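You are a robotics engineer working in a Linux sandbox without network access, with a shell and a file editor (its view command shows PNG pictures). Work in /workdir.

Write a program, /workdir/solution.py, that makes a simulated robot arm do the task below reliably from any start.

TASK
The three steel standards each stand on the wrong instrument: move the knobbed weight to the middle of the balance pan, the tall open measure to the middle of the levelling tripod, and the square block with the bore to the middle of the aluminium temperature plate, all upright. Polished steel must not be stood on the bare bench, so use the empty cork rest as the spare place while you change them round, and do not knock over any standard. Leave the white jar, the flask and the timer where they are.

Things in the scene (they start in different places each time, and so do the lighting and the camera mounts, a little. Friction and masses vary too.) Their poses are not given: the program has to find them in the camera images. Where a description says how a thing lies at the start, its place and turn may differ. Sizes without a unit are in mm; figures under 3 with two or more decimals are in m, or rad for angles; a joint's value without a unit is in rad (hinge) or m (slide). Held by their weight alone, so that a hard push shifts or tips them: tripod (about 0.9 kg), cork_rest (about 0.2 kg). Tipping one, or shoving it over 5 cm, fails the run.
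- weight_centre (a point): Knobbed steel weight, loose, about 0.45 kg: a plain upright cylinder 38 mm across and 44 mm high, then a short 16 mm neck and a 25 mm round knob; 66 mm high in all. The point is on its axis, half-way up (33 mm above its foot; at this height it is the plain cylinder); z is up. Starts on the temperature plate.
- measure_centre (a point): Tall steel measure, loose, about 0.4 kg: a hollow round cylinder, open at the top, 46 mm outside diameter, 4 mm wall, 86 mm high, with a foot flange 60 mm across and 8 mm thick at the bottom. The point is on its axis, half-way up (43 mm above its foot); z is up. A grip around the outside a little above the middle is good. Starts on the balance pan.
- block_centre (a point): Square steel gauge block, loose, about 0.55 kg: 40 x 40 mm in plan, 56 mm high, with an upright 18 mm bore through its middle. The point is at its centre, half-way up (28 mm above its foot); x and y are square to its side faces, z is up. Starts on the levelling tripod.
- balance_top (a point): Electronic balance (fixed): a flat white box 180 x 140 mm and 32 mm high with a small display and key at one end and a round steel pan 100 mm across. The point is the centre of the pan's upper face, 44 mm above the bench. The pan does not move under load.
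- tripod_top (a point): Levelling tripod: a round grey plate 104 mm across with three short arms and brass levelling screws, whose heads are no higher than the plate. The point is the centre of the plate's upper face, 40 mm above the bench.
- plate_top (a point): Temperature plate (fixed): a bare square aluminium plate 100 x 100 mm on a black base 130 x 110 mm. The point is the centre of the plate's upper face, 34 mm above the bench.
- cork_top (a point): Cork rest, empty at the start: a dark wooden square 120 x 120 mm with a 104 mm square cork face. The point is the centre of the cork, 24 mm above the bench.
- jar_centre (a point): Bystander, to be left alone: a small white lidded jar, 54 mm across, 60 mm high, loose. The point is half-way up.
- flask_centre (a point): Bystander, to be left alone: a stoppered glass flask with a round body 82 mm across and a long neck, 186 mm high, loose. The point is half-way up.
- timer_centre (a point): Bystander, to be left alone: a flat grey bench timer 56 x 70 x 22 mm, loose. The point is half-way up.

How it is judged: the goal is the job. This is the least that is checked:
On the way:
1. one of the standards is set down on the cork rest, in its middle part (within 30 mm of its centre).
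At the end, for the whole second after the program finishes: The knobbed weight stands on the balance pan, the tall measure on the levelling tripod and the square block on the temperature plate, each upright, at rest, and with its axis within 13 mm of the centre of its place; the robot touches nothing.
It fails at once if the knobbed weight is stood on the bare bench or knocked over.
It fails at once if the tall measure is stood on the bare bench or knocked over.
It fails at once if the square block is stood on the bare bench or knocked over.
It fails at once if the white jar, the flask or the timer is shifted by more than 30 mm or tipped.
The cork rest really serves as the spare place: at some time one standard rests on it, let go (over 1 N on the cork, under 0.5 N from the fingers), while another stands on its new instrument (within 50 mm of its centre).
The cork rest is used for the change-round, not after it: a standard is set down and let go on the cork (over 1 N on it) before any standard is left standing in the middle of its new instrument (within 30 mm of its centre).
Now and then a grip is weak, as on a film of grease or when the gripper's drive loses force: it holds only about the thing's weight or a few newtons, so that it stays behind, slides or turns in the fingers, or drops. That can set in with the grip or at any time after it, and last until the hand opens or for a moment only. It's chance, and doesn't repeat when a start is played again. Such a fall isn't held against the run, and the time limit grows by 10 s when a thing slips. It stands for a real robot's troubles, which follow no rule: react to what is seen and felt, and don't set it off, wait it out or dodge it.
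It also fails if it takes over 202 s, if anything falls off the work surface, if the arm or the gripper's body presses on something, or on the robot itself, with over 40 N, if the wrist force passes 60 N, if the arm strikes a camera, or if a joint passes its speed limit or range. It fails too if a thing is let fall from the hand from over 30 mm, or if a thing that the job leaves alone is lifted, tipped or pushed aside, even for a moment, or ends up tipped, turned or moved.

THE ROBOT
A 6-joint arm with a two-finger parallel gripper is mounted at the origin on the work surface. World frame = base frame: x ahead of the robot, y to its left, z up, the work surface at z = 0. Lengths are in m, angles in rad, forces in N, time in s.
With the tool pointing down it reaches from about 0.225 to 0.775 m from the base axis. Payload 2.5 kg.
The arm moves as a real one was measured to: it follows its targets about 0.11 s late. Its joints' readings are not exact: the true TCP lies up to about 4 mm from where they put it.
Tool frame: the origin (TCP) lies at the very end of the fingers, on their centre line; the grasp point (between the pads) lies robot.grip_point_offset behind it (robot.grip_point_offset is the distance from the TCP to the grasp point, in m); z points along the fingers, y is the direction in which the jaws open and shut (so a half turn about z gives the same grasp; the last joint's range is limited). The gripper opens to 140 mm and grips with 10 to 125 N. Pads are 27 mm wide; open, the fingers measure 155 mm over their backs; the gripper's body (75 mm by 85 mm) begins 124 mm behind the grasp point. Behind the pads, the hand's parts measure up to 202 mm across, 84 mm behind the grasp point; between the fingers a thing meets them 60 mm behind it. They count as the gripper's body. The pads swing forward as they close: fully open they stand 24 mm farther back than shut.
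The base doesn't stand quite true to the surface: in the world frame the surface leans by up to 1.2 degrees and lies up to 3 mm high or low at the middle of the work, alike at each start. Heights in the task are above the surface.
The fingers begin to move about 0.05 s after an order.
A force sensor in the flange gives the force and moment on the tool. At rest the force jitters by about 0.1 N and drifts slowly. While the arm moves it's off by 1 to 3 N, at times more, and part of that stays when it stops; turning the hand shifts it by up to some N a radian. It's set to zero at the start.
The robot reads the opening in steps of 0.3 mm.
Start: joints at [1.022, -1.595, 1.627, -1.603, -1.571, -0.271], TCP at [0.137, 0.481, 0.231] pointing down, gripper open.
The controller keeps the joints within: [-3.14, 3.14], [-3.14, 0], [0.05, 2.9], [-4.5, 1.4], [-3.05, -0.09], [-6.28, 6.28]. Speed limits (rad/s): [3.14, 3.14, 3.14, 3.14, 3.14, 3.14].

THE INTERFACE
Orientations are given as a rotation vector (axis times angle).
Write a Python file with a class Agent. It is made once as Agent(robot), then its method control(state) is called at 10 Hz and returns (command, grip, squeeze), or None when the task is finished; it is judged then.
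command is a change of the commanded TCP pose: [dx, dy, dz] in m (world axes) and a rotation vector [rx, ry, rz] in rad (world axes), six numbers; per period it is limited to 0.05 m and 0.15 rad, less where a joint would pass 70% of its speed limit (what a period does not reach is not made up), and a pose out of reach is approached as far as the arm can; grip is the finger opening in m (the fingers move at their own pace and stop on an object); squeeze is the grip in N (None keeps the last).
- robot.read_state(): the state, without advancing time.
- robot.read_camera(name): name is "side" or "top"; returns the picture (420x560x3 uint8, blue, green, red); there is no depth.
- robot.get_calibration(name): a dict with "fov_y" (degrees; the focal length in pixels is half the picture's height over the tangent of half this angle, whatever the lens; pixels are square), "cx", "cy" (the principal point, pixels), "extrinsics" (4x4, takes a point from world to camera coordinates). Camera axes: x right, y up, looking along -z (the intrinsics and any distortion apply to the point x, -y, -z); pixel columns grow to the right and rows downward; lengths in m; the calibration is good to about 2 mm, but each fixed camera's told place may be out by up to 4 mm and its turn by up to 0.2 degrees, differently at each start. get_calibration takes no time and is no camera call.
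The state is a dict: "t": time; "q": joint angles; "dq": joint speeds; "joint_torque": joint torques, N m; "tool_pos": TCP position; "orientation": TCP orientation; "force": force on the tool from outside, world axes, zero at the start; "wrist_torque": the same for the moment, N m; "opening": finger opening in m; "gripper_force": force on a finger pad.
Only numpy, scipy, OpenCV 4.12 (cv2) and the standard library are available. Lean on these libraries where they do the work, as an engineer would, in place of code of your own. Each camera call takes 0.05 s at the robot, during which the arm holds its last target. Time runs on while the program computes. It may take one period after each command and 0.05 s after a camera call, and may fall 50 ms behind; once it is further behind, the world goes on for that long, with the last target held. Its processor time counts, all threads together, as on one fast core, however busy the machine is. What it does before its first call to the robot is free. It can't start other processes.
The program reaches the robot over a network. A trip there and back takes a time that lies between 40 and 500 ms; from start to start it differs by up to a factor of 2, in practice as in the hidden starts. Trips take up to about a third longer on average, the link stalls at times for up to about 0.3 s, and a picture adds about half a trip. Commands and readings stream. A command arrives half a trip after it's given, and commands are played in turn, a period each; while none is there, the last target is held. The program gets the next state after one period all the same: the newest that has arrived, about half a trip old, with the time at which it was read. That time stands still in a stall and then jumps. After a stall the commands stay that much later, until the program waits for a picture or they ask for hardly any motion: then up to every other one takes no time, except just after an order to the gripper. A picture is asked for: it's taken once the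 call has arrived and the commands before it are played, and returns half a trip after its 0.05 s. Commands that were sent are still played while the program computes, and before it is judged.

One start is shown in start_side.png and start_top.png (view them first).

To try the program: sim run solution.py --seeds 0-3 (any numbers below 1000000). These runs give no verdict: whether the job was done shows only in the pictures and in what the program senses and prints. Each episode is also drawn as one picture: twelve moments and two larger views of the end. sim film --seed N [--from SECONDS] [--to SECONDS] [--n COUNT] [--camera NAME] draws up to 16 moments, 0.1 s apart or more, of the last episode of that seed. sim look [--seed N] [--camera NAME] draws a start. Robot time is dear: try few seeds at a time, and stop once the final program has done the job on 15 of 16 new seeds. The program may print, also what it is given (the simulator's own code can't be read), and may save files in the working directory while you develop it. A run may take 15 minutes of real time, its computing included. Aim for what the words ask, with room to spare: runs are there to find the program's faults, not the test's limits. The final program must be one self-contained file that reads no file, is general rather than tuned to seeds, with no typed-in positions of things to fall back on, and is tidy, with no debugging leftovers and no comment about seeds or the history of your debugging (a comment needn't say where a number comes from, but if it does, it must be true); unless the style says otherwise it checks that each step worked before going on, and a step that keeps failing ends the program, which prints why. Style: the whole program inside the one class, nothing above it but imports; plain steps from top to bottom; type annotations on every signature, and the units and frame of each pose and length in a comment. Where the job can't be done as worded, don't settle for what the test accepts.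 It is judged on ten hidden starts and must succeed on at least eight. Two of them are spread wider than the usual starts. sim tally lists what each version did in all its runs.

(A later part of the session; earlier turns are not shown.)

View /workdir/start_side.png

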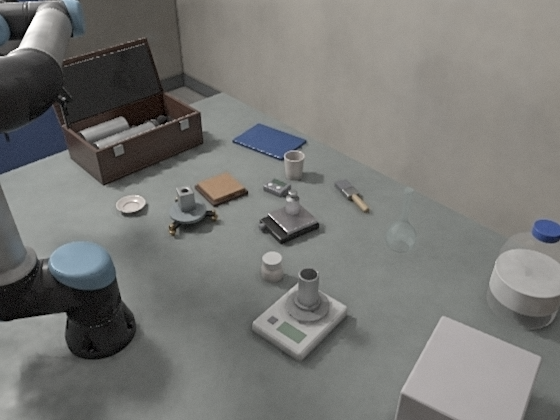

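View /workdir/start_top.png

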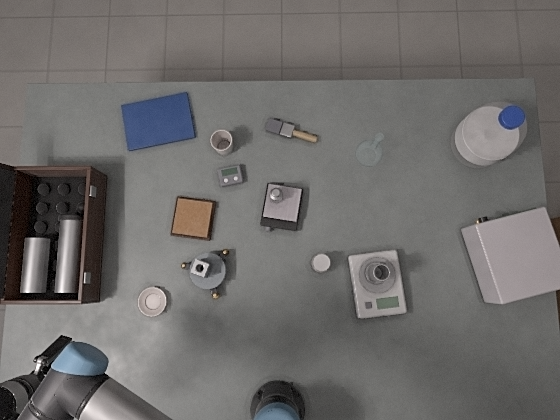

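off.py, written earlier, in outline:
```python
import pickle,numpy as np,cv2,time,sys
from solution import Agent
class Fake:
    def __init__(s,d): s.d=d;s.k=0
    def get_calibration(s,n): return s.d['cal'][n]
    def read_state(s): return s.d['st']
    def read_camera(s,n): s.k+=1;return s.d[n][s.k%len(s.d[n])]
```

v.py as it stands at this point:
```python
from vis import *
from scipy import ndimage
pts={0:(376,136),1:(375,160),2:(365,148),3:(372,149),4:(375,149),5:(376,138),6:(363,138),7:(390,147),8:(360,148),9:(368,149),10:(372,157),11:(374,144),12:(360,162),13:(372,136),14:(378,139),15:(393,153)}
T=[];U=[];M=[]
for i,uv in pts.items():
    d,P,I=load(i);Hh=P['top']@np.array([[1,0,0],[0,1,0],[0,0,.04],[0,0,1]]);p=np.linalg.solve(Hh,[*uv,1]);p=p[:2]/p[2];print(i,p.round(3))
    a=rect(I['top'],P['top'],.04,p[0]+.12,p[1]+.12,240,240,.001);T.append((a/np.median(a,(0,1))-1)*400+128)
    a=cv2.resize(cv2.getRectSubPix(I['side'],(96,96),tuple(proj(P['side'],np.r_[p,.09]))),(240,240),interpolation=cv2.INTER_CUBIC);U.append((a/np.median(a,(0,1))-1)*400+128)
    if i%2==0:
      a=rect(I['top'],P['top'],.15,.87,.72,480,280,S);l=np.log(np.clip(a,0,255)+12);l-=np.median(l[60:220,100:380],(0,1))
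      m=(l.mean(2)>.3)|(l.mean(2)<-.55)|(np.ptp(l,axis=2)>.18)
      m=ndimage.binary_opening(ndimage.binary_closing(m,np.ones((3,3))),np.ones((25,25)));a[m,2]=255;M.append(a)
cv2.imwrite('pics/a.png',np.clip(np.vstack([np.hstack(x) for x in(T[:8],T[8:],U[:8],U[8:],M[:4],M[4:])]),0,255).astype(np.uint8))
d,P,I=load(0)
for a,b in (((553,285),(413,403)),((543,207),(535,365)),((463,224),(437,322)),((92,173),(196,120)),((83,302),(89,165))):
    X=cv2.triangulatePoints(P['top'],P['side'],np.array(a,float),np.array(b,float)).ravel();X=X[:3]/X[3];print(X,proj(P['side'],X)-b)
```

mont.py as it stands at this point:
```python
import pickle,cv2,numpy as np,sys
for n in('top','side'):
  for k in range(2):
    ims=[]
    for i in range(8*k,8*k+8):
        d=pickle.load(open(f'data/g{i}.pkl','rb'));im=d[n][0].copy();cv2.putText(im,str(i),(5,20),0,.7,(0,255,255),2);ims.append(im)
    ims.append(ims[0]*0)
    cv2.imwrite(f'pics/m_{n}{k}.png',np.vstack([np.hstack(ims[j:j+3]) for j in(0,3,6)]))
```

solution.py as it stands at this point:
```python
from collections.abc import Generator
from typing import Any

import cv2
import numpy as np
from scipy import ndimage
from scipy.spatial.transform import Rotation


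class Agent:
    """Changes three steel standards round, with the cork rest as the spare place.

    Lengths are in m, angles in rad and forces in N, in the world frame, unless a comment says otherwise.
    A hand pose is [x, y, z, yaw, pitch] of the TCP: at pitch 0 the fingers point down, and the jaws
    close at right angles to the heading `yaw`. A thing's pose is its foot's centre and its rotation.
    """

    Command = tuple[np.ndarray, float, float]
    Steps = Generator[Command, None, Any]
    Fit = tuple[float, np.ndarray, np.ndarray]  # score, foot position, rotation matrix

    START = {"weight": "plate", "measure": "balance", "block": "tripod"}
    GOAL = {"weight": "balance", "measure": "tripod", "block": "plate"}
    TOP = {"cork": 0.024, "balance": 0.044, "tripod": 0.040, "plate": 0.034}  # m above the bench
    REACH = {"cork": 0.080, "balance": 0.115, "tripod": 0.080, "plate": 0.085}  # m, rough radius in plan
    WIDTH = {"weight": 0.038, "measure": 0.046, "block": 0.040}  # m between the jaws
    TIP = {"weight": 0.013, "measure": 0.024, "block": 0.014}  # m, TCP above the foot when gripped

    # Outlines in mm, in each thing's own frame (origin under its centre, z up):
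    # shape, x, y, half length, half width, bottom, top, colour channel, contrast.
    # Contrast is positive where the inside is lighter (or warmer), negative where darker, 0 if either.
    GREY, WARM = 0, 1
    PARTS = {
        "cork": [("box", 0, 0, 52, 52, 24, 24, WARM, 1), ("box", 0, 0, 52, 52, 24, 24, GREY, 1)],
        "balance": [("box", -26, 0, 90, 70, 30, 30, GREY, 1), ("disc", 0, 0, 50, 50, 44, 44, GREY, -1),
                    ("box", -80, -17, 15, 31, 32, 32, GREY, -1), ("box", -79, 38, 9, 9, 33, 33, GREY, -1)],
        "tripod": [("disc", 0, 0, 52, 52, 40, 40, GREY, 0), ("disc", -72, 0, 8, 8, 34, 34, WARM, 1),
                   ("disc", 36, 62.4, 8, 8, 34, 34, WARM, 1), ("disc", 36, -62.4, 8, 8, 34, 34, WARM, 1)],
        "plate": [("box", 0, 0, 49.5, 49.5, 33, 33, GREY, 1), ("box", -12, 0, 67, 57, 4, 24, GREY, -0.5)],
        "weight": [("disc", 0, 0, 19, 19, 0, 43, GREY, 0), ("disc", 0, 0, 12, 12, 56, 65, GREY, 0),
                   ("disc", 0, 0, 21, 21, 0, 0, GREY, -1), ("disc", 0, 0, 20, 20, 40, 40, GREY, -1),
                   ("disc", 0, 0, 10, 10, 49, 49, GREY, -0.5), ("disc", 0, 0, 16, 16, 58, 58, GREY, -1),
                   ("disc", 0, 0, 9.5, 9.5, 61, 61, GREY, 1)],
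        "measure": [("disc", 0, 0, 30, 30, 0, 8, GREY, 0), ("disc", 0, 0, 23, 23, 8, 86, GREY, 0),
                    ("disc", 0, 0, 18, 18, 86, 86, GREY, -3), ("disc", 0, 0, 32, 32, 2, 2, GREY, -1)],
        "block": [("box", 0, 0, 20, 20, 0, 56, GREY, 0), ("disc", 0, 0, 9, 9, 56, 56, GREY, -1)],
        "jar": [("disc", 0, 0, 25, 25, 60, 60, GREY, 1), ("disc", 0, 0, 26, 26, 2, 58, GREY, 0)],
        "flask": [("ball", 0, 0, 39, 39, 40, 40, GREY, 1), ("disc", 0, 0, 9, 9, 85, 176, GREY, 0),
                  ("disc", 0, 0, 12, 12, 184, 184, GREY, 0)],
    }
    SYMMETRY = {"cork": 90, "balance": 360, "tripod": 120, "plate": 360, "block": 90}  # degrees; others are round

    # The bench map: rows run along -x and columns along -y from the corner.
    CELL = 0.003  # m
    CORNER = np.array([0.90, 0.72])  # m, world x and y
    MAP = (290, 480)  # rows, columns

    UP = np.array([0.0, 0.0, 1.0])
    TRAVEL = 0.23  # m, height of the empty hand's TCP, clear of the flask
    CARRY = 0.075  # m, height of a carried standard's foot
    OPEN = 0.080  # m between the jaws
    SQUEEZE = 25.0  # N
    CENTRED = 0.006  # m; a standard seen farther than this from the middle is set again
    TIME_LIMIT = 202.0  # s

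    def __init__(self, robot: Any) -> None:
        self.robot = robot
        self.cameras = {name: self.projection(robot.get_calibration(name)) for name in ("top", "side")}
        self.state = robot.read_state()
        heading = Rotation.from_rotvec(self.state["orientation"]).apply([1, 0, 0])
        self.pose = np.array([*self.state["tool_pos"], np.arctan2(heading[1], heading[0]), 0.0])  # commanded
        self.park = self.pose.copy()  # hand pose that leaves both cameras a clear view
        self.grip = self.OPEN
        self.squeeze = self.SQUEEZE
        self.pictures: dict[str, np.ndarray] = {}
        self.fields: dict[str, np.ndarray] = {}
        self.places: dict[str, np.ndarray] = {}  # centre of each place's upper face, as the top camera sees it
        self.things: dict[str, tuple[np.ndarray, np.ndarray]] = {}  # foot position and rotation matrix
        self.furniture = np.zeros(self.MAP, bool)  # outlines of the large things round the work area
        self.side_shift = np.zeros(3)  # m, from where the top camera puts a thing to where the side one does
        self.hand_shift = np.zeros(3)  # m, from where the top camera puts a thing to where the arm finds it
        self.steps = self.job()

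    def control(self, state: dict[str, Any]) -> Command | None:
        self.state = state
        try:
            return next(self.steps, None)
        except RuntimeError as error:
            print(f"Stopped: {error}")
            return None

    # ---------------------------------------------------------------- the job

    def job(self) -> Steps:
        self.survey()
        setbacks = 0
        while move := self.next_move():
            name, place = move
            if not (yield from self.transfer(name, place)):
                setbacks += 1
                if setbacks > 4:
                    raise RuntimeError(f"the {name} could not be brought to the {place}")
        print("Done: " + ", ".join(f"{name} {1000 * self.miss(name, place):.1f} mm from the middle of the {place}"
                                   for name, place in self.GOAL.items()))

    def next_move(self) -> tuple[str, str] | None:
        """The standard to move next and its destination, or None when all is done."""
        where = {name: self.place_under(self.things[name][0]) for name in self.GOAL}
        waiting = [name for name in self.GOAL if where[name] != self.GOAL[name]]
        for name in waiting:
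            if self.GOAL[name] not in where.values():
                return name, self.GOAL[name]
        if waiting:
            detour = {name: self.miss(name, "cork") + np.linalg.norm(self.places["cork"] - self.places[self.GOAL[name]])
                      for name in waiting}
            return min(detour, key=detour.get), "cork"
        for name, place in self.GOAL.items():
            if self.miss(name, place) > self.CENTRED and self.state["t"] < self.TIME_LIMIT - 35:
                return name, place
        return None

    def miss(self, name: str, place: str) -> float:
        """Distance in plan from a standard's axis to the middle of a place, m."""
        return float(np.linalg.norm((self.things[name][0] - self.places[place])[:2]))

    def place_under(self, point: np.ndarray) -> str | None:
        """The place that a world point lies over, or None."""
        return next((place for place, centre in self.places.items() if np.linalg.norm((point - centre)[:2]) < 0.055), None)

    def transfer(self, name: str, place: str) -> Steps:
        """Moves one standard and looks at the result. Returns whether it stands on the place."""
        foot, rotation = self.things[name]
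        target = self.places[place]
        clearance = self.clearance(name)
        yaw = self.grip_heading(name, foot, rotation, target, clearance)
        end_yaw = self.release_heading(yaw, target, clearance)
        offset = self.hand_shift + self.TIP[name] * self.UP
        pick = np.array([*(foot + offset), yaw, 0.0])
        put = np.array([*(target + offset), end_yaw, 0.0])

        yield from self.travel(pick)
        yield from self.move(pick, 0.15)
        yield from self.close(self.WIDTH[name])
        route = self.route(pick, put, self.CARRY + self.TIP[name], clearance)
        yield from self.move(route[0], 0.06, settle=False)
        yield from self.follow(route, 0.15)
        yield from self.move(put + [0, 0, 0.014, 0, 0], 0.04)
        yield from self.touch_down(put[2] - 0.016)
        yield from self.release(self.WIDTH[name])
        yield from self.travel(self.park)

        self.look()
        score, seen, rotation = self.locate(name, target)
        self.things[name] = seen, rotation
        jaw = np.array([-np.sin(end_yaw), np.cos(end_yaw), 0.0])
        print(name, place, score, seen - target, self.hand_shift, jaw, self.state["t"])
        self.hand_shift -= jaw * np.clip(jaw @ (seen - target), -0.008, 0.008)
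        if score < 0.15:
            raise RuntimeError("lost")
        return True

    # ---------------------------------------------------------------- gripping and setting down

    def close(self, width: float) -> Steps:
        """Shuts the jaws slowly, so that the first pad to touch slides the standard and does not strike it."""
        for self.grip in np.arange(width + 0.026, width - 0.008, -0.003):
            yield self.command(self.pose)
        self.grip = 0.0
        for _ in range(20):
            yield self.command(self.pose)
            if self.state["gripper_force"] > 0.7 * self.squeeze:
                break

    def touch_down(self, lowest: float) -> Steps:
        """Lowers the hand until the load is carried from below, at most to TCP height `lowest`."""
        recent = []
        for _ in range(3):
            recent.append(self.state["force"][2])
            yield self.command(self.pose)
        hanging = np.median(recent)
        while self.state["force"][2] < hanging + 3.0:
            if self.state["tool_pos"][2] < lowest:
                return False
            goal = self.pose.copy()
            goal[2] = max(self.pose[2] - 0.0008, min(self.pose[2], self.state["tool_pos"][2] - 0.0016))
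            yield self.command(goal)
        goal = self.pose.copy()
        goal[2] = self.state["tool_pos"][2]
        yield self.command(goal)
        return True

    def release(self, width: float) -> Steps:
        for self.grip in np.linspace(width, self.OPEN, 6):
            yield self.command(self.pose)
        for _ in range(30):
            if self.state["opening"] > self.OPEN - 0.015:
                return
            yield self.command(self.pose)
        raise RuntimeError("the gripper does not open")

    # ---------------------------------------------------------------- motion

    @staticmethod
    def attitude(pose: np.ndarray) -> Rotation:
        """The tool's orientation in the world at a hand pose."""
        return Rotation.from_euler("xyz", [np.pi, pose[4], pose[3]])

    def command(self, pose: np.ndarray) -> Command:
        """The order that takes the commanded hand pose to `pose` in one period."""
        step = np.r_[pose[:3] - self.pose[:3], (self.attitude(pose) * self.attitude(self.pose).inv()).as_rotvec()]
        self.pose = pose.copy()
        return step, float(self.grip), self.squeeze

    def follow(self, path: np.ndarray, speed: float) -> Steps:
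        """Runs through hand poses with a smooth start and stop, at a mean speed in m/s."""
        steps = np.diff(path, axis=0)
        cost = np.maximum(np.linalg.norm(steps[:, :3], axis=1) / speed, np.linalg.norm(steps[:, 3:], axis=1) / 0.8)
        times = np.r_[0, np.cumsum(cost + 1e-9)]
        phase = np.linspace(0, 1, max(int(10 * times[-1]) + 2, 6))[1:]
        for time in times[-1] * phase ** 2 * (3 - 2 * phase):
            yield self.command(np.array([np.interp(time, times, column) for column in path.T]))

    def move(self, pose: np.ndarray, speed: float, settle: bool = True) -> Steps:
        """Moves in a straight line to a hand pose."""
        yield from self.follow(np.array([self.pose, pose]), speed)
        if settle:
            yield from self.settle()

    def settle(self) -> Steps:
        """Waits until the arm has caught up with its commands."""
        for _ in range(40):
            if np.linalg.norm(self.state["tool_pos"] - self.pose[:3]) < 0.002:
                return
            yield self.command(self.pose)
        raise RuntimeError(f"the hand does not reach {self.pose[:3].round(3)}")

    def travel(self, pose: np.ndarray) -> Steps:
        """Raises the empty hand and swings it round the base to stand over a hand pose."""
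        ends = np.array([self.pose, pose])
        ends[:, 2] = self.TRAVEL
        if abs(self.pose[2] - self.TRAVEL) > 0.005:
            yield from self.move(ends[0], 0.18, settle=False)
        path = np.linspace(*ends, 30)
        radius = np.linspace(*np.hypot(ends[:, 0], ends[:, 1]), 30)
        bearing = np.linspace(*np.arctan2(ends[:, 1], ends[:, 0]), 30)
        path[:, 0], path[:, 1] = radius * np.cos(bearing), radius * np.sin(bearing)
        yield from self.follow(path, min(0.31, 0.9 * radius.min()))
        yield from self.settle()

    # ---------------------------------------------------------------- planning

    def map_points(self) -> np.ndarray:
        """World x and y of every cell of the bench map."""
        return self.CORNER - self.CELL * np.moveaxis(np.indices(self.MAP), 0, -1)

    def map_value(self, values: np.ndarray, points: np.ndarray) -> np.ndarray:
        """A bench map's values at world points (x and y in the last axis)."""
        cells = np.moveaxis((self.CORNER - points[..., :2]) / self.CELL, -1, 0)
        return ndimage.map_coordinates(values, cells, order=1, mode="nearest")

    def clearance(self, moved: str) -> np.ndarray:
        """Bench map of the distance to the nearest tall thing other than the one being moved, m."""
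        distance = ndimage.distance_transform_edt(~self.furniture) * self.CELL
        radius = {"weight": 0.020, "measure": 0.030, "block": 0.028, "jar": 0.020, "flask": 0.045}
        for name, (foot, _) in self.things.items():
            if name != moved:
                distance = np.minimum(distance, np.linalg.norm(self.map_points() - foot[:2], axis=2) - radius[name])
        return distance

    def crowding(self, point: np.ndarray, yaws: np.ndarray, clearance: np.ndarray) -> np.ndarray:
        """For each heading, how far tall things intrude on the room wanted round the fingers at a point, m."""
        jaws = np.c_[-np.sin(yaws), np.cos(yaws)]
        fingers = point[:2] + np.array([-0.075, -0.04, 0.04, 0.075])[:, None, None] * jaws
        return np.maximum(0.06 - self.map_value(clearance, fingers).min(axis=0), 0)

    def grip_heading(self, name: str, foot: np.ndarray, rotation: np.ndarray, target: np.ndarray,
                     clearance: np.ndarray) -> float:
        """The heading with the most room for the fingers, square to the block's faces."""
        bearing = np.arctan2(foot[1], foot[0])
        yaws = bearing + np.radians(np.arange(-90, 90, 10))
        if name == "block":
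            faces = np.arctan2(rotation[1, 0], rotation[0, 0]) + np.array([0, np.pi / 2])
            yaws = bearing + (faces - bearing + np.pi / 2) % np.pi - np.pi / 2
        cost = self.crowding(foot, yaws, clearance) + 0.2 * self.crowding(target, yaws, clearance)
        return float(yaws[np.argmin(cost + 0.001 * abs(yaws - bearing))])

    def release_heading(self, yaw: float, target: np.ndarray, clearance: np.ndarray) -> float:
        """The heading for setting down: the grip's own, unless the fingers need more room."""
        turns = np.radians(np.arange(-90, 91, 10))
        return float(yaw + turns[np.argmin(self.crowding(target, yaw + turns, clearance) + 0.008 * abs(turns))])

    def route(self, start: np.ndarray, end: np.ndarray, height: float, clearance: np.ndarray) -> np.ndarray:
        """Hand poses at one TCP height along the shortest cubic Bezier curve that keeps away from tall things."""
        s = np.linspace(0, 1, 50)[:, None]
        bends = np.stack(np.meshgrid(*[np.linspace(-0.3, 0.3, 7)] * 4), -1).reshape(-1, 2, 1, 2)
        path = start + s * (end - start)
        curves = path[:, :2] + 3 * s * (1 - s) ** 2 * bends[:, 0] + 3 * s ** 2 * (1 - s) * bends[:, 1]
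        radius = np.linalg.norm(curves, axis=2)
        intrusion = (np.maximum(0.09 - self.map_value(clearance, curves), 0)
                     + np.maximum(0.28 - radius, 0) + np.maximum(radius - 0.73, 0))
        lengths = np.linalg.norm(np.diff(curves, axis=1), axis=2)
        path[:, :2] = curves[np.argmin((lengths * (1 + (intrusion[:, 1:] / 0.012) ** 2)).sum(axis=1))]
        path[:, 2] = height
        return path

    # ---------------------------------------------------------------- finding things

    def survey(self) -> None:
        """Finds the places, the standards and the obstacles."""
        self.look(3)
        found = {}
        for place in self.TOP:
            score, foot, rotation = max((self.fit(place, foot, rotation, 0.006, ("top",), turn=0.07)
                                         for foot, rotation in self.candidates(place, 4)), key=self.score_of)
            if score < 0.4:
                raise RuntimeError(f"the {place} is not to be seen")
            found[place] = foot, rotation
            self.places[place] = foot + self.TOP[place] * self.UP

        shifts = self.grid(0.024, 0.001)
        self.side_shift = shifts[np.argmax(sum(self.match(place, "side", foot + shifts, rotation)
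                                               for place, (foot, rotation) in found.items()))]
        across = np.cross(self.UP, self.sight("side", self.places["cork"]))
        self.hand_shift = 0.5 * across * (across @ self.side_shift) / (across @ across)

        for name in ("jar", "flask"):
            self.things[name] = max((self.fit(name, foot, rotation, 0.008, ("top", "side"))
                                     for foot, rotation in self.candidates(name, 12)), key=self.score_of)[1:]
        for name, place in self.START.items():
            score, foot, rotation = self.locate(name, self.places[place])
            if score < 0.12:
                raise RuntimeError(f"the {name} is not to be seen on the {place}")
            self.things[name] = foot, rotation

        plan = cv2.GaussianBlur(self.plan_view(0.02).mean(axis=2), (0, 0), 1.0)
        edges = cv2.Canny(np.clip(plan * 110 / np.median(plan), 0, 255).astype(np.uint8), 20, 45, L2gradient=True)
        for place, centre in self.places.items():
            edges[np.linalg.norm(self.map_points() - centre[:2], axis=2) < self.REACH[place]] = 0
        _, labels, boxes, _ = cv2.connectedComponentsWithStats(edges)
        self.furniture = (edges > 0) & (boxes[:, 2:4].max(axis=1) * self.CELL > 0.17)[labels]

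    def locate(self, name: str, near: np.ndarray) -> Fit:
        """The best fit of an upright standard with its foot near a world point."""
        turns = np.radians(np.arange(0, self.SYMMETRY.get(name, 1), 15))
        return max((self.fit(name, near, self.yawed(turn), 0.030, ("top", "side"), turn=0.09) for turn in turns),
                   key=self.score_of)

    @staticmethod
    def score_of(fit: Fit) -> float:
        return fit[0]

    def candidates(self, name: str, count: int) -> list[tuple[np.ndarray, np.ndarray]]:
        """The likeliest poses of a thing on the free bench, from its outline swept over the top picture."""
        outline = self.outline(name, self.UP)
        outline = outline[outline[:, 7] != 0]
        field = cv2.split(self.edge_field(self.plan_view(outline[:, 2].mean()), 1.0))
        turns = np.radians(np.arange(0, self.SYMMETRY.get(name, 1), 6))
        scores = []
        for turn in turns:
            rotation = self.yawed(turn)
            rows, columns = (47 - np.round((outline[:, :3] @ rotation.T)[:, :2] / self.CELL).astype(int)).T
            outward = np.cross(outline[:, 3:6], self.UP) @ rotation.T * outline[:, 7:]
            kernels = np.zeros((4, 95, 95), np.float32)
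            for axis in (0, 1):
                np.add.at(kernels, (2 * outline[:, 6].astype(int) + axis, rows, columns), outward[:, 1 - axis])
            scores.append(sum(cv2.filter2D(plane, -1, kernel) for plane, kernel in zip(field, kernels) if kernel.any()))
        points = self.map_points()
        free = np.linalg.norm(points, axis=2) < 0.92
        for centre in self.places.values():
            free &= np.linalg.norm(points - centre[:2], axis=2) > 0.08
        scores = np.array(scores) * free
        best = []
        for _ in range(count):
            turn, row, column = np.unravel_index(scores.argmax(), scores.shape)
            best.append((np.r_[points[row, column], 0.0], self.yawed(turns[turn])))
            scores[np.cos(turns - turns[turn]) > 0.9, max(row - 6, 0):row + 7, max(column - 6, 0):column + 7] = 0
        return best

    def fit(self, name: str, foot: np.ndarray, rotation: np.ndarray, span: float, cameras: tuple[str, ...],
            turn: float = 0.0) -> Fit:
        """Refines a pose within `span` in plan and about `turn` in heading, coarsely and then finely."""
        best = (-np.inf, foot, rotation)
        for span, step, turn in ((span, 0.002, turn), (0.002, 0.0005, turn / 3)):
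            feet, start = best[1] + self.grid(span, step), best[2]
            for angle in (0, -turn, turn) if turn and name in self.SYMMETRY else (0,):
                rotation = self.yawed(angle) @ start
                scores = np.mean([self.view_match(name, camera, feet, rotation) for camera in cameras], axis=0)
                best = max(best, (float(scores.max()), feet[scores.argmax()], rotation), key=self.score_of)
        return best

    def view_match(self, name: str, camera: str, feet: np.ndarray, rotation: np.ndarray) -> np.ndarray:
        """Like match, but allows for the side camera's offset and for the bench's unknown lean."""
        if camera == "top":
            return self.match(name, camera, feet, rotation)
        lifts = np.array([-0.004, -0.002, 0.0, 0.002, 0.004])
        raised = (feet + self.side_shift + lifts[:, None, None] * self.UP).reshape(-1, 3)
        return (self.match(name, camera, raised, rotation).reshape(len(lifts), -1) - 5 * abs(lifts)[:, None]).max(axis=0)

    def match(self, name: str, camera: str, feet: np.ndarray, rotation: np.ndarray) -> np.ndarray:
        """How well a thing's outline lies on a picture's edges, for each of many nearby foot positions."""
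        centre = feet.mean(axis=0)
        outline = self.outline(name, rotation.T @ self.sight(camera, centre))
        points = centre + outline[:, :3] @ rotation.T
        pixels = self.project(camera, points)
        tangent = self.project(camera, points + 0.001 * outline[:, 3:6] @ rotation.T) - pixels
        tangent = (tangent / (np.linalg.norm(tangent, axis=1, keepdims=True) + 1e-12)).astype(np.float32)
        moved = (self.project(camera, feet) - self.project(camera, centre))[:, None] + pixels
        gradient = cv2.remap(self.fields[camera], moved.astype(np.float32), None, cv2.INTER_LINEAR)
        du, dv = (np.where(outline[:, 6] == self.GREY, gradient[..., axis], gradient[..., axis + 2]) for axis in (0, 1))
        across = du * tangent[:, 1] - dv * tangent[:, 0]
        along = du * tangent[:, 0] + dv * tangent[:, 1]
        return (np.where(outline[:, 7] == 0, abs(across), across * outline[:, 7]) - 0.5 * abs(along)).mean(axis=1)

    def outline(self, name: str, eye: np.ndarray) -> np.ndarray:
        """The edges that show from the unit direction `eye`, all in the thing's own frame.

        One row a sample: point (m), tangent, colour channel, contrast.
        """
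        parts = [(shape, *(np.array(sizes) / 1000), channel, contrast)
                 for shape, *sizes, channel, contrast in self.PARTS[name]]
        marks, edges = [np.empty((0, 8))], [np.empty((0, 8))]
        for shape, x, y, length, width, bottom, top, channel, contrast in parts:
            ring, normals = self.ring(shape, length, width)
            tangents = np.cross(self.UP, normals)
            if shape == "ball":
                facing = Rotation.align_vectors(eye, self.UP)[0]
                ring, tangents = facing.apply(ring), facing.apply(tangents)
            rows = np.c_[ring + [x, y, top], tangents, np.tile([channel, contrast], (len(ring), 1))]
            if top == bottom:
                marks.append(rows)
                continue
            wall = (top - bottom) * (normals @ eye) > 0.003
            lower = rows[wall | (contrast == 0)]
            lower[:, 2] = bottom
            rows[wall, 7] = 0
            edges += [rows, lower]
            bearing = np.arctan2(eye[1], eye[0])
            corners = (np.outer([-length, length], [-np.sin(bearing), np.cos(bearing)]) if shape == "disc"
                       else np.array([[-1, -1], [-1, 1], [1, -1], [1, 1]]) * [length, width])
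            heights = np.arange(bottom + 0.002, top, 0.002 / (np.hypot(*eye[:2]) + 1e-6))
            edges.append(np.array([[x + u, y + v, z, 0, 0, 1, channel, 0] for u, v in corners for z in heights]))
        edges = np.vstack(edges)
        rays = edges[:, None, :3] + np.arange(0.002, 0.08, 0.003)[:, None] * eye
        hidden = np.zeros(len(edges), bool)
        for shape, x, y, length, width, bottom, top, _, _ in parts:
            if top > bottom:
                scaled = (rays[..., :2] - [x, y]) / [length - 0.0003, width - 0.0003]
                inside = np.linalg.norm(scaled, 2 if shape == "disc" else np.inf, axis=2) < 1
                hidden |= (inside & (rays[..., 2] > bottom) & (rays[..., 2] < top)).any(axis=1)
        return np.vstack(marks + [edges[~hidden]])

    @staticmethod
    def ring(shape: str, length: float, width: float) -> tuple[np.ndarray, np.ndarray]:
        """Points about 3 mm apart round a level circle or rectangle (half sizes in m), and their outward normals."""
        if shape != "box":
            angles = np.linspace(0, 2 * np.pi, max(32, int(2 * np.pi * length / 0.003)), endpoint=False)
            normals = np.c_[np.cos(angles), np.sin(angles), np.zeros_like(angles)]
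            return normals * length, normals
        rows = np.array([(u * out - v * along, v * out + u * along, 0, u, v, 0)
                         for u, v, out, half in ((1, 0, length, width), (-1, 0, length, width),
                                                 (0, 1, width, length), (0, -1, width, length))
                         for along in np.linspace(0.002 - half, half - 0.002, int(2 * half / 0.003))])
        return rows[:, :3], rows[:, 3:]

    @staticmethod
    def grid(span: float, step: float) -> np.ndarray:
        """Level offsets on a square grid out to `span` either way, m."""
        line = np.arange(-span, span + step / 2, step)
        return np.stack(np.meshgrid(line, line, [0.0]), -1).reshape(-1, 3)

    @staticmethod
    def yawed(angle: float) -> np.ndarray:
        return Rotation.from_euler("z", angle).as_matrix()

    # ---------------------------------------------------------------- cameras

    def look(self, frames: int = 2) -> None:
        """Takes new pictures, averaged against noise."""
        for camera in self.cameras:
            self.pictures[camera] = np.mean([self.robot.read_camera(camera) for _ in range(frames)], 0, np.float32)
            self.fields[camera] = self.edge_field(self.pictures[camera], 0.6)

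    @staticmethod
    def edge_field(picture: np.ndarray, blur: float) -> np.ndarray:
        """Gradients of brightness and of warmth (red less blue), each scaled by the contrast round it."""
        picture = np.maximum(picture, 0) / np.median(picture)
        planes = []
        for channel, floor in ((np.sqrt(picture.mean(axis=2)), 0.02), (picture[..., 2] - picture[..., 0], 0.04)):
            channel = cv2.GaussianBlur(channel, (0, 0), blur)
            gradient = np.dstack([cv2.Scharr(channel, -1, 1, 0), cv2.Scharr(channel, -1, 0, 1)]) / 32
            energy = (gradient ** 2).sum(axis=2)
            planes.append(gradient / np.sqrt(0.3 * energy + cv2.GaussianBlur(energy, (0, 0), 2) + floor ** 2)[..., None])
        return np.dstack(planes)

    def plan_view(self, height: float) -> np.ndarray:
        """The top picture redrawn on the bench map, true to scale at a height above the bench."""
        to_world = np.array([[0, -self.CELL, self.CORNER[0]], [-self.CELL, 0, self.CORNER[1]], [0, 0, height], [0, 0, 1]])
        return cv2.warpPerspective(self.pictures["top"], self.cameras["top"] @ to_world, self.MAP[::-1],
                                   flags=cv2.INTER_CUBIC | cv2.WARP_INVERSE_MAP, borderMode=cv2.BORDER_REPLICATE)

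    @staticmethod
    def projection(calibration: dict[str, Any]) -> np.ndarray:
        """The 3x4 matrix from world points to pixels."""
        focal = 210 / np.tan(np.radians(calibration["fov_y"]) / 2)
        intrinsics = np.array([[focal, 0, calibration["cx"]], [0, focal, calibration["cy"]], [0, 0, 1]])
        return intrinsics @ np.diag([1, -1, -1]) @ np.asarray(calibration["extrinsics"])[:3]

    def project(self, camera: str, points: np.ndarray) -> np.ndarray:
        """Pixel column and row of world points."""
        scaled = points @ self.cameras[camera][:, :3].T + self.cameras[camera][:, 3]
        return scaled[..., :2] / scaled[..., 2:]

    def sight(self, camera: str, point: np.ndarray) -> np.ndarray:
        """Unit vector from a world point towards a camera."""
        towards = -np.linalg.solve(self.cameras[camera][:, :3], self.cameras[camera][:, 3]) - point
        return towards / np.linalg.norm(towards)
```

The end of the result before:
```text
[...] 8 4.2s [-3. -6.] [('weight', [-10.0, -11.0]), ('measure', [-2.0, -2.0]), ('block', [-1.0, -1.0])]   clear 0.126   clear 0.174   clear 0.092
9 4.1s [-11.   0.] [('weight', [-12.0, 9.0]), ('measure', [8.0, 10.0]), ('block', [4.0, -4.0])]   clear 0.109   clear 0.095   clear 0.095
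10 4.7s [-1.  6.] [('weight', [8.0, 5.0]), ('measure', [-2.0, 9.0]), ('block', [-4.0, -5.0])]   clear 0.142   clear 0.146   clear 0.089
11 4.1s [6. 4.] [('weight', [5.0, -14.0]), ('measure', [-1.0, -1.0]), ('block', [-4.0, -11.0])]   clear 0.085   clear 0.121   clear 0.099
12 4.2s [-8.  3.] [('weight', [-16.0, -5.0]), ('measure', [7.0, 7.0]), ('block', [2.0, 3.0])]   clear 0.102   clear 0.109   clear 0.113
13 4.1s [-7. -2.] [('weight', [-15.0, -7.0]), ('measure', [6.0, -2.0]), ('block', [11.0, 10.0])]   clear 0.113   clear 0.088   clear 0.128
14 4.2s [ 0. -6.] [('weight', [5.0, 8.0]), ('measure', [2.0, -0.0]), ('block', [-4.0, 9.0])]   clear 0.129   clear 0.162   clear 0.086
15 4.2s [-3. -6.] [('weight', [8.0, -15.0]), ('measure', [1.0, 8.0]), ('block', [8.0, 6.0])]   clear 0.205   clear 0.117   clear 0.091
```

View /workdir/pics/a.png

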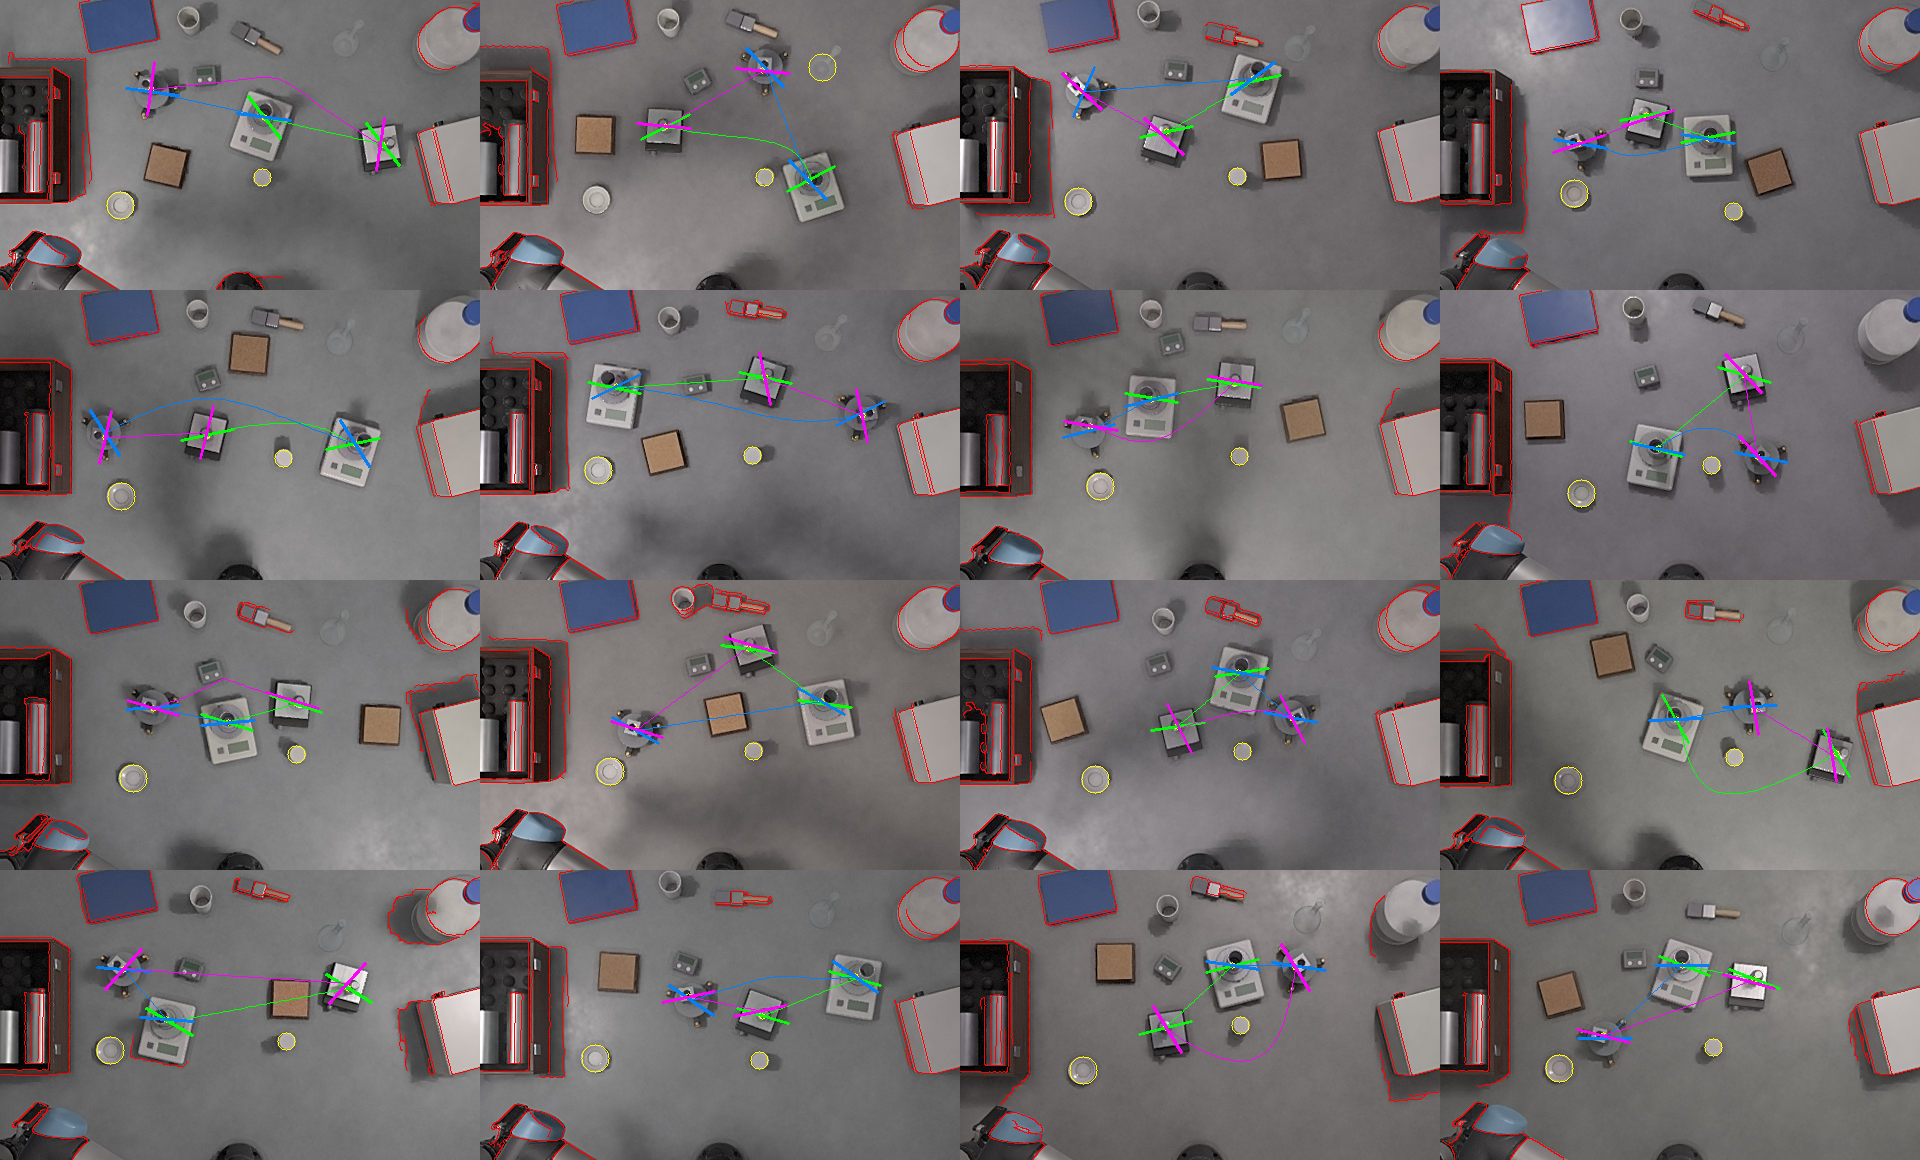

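```bash
cd /workdir; python3 - <<'E'
s=open('solution.py').read()
s=s.replace("GREY, WARM = 0, 1","GREY, WARM, FAINT = 0, 1, 2")
s=s.replace('''[("ball", 0, 0, 39, 39, 40, 40, GREY, 1), ("disc", 0, 0, 9, 9, 85, 176, GREY, 0),
                  ("disc", 0, 0, 12, 12, 184, 184, GREY, 0)]''','''[("ball", 0, 0, 38, 38, 40, 40, FAINT, 0.5), ("ball", 0, 0, 41, 41, 40, 40, FAINT, 0),
                  ("disc", 0, 0, 9, 9, 85, 176, FAINT, 0), ("disc", 0, 0, 12, 12, 184, 184, FAINT, 0)]''')
s=s.replace("np.zeros((4, 95, 95)","np.zeros((len(field), 95, 95)")
s=s.replace('''        gradient = cv2.remap(self.fields[camera], moved.astype(np.float32), None, cv2.INTER_LINEAR)
        du, dv = (np.where(outline[:, 6] == self.GREY, gradient[..., axis], gradient[..., axis + 2]) for axis in (0, 1))
''','''        gradient = np.empty(moved.shape, np.float32)
        for channel in np.unique(outline[:, 6]).astype(int):
            own = outline[:, 6] == channel
            gradient[:, own] = cv2.remap(self.fields[camera][channel], moved[:, own].astype(np.float32), None,
                                         cv2.INTER_LINEAR)
        du, dv = gradient[..., 0], gradient[..., 1]
''')
s=s.replace("cv2.split(self.edge_field(self.plan_view(outline[:, 2].mean()), 1.0))","cv2.split(np.dstack(self.edge_field(self.plan_view(outline[:, 2].mean()), 1.0)))")
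s=s.replace("blur: float) -> np.ndarray:","blur: float) -> list[np.ndarray]:").replace("        return np.dstack(planes)","        return planes").replace("self.fields: dict[str, np.ndarray]","self.fields: dict[str, list[np.ndarray]]")
s=s.replace('''        planes = []
        for channel, floor in ((np.sqrt(picture.mean(axis=2)), 0.02), (picture[..., 2] - picture[..., 0], 0.04)):''','''        brightness, warmth = np.sqrt(picture.mean(axis=2)), picture[..., 2] - picture[..., 0]
        planes = []
        for channel, floor in ((brightness, 0.02), (warmth, 0.04), (brightness, 0.003)):''')
s=s.replace('"balance": 0.115, "tripod": 0.080, "plate": 0.085','"balance": 0.140, "tripod": 0.085, "plate": 0.095').replace('"cork": 0.080','"cork": 0.085')
open('solution.py','w').write(s)
E
cat > v.py <<'E'
from off import *
for i in range(16):
    a=Agent(Fake(pickle.load(open(f'data/g{i}.pkl','rb'))));a.survey()
    for n in('flask','jar'):
        r=[a.fit(n,f,R,.008,('top','side')) for f,R in a.candidates(n,12)];o=np.argsort([-x[0] for x in r])
        print(i,n,[(int(k),round(r[k][0],2),r[k][1][:2].round(2).tolist()) for k in o[:2]],end='  ')
    print()
E
python3 v.py
```

```text
0 flask [(0, 0.38, [0.77, -0.31]), (1, 0.33, [0.29, 0.36])]  0 jar [(0, 0.83, [0.37, -0.07]), (5, 0.3, [0.29, 0.34])]  
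1 flask [(0, 0.52, [0.7, -0.31]), (1, 0.3, [0.3, 0.37])]  1 jar [(0, 0.84, [0.37, -0.13]), (2, 0.27, [0.34, 0.71])]  
2 flask [(0, 0.39, [0.76, -0.29]), (1, 0.33, [0.3, 0.36])]  2 jar [(0, 0.91, [0.37, -0.11]), (9, 0.3, [0.3, 0.34])]  
3 flask [(1, 0.35, [0.72, -0.28]), (0, 0.29, [0.32, 0.32])]  3 jar [(0, 0.81, [0.27, -0.16]), (6, 0.31, [0.18, 0.65])]  
4 flask [(1, 0.37, [0.75, -0.29]), (0, 0.28, [0.28, 0.36])]  4 jar [(0, 0.87, [0.4, -0.13]), (1, 0.3, [0.34, 0.6])]  
5 flask [(0, 0.42, [0.76, -0.32]), (1, 0.33, [0.36, 0.36])]  5 jar [(0, 0.87, [0.4, -0.1]), (1, 0.28, [0.35, 0.6])]  
6 flask [(1, 0.36, [0.78, -0.28]), (0, 0.31, [0.31, 0.3])]  6 jar [(0, 0.89, [0.4, -0.12]), (9, 0.25, [0.33, 0.29])]  
7 flask [(11, 0.37, [0.75, -0.33]), (0, 0.31, [0.29, 0.3])]  7 jar [(0, 0.85, [0.38, -0.09]), (4, 0.3, [0.34, 0.7])]  
8 flask [(1, 0.39, [0.74, -0.28]), (0, 0.35, [0.31, 0.32])]  8 jar [(0, 0.86, [0.38, -0.17]), (6, 0.31, [0.32, 0.32])]  
9 flask [(0, 0.41, [0.74, -0.3]), (1, 0.33, [0.33, 0.33])]  9 jar [(0, 0.87, [0.39, -0.1]), (6, 0.29, [0.32, 0.31])]  
10 flask [(1, 0.36, [0.7, -0.31]), (0, 0.3, [0.3, 0.31])]  10 jar [(0, 0.85, [0.39, -0.13]), (1, 0.28, [0.35, 0.6])]  
11 flask [(2, 0.34, [0.75, -0.3]), (0, 0.3, [0.3, 0.34])]  11 jar [(0, 0.85, [0.37, -0.16]), (9, 0.28, [0.31, 0.34])]  
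12 flask [(0, 0.34, [0.36, 0.39]), (9, 0.19, [0.62, 0.66])]  12 jar [(0, 0.81, [0.39, -0.14]), (7, 0.32, [0.37, 0.39])]  
13 flask [(0, 0.34, [0.77, -0.3]), (1, 0.31, [0.34, 0.38])]  13 jar [(0, 0.88, [0.33, -0.12]), (7, 0.33, [0.33, 0.36])]  
14 flask [(0, 0.33, [0.3, 0.35]), (6, 0.22, [0.13, 0.57])]  14 jar [(0, 0.84, [0.43, -0.12]), (3, 0.27, [0.34, 0.59])]  
15 flask [(0, 0.3, [0.31, 0.36]), (8, 0.2, [0.67, -0.37])]  15 jar [(0, 0.88, [0.37, -0.1]), (5, 0.29, [0.54, 0.06])]
```

```bash
cd /workdir; python3 - <<'E'
s=open('solution.py').read()
a=s.index('        outline = self.outline(name, self.UP)');b=s.index('        points = self.map_points()\n        free')
s=s[:a]+'''        height = self.PARTS[name][0][6] / 1000
        outline = self.outline(name, self.UP)
        outline = outline[abs(outline[:, 2] - height) < 0.02]
        planes = [plane for field in self.edge_field(self.plan_view(height), 1.0)
                  for plane in self.edge_terms(*cv2.split(field))]
        turns = np.radians(np.arange(0, self.SYMMETRY.get(name, 1), 6))
        contrast = outline[:, 7]
        scores = []
        for turn in turns:
            rotation = self.yawed(turn)
            rows, columns = (47 - np.round((outline[:, :3] @ rotation.T)[:, :2] / self.CELL).astype(int)).T
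            outward = np.cross(outline[:, 3:6], self.UP) @ rotation.T
            kernels = np.zeros((len(planes), 95, 95), np.float32)
            for index, term in enumerate(self.edge_terms(outward[:, 1], outward[:, 0])):
                weights = term * (contrast if index < 2 else 0.5 * (contrast == 0))
                np.add.at(kernels, (4 * outline[:, 6].astype(int) + index, rows, columns), weights)
            scores.append(sum(cv2.filter2D(plane, -1, kernel) for plane, kernel in zip(planes, kernels) if kernel.any()))
'''+s[b:]
s=s.replace('''    def fit(self''','''    @staticmethod
    def edge_terms(u: np.ndarray, v: np.ndarray) -> list[np.ndarray]:
        """A direction's two components, then those of its double angle, which ignore its sign."""
        return [u, v, u * u - v * v, 2 * u * v]

    def fit(self''')
s=s.replace('''[("ball", 0, 0, 38, 38, 40, 40, FAINT, 0.5), ("ball", 0, 0, 41, 41, 40, 40, FAINT, 0),
                  ("disc", 0, 0, 9, 9, 85, 176, FAINT, 0), ("disc", 0, 0, 12, 12, 184, 184, FAINT, 0)]''','''[("ball", 0, 0, 41, 41, 40, 40, FAINT, 0), ("disc", 0, 0, 9, 9, 85, 176, FAINT, 0),
                  ("disc", 0, 0, 12, 12, 184, 184, FAINT, 0)]''')
open('solution.py','w').write(s)
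E
python3 v.py
```

```text
0 flask [(2, 0.48, [0.77, -0.31]), (0, 0.38, [0.29, 0.36])]  0 jar [(0, 0.83, [0.37, -0.07]), (3, 0.3, [0.29, 0.34])]  
1 flask [(1, 0.6, [0.7, -0.31]), (0, 0.33, [0.3, 0.37])]  1 jar [(0, 0.84, [0.37, -0.13]), (11, 0.3, [0.32, 0.37])]  
2 flask [(1, 0.48, [0.76, -0.29]), (0, 0.38, [0.3, 0.36])]  2 jar [(0, 0.91, [0.37, -0.11]), (3, 0.3, [0.3, 0.34])]  
3 flask [(1, 0.48, [0.72, -0.28]), (0, 0.35, [0.32, 0.32])]  3 jar [(0, 0.81, [0.27, -0.16]), (6, 0.31, [0.18, 0.65])]  
4 flask [(3, 0.47, [0.75, -0.29]), (0, 0.32, [0.28, 0.36])]  4 jar [(0, 0.87, [0.4, -0.13]), (1, 0.3, [0.34, 0.6])]  
5 flask [(3, 0.53, [0.76, -0.32]), (0, 0.38, [0.36, 0.36])]  5 jar [(0, 0.87, [0.4, -0.1]), (9, 0.32, [0.37, 0.37])]  
6 flask [(3, 0.48, [0.78, -0.28]), (0, 0.37, [0.31, 0.3])]  6 jar [(0, 0.89, [0.4, -0.12]), (7, 0.26, [0.33, 0.29])]  
7 flask [(2, 0.56, [0.75, -0.33]), (0, 0.37, [0.29, 0.3])]  7 jar [(0, 0.85, [0.38, -0.09]), (5, 0.3, [0.34, 0.69])]  
8 flask [(2, 0.49, [0.75, -0.28]), (0, 0.4, [0.31, 0.32])]  8 jar [(0, 0.86, [0.38, -0.17]), (7, 0.31, [0.32, 0.32])]  
9 flask [(2, 0.5, [0.74, -0.29]), (0, 0.39, [0.33, 0.33])]  9 jar [(0, 0.87, [0.39, -0.1]), (3, 0.29, [0.32, 0.31])]  
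10 flask [(5, 0.46, [0.7, -0.31]), (0, 0.36, [0.3, 0.31])]  10 jar [(0, 0.85, [0.39, -0.13]), (1, 0.28, [0.35, 0.6])]  
11 flask [(3, 0.49, [0.75, -0.3]), (0, 0.35, [0.3, 0.34])]  11 jar [(0, 0.85, [0.37, -0.16]), (7, 0.28, [0.31, 0.34])]  
12 flask [(3, 0.5, [0.7, -0.27]), (0, 0.36, [0.36, 0.39])]  12 jar [(0, 0.81, [0.39, -0.14]), (6, 0.32, [0.37, 0.39])]  
13 flask [(2, 0.46, [0.77, -0.3]), (0, 0.35, [0.34, 0.38])]  13 jar [(0, 0.88, [0.33, -0.12]), (1, 0.33, [0.33, 0.36])]  
14 flask [(1, 0.64, [0.75, -0.32]), (0, 0.38, [0.3, 0.35])]  14 jar [(0, 0.84, [0.43, -0.12]), (10, 0.27, [0.31, 0.36])]  
15 flask [(3, 0.51, [0.71, -0.34]), (0, 0.33, [0.31, 0.36])]  15 jar [(0, 0.88, [0.37, -0.1]), (5, 0.29, [0.54, 0.06])]
```

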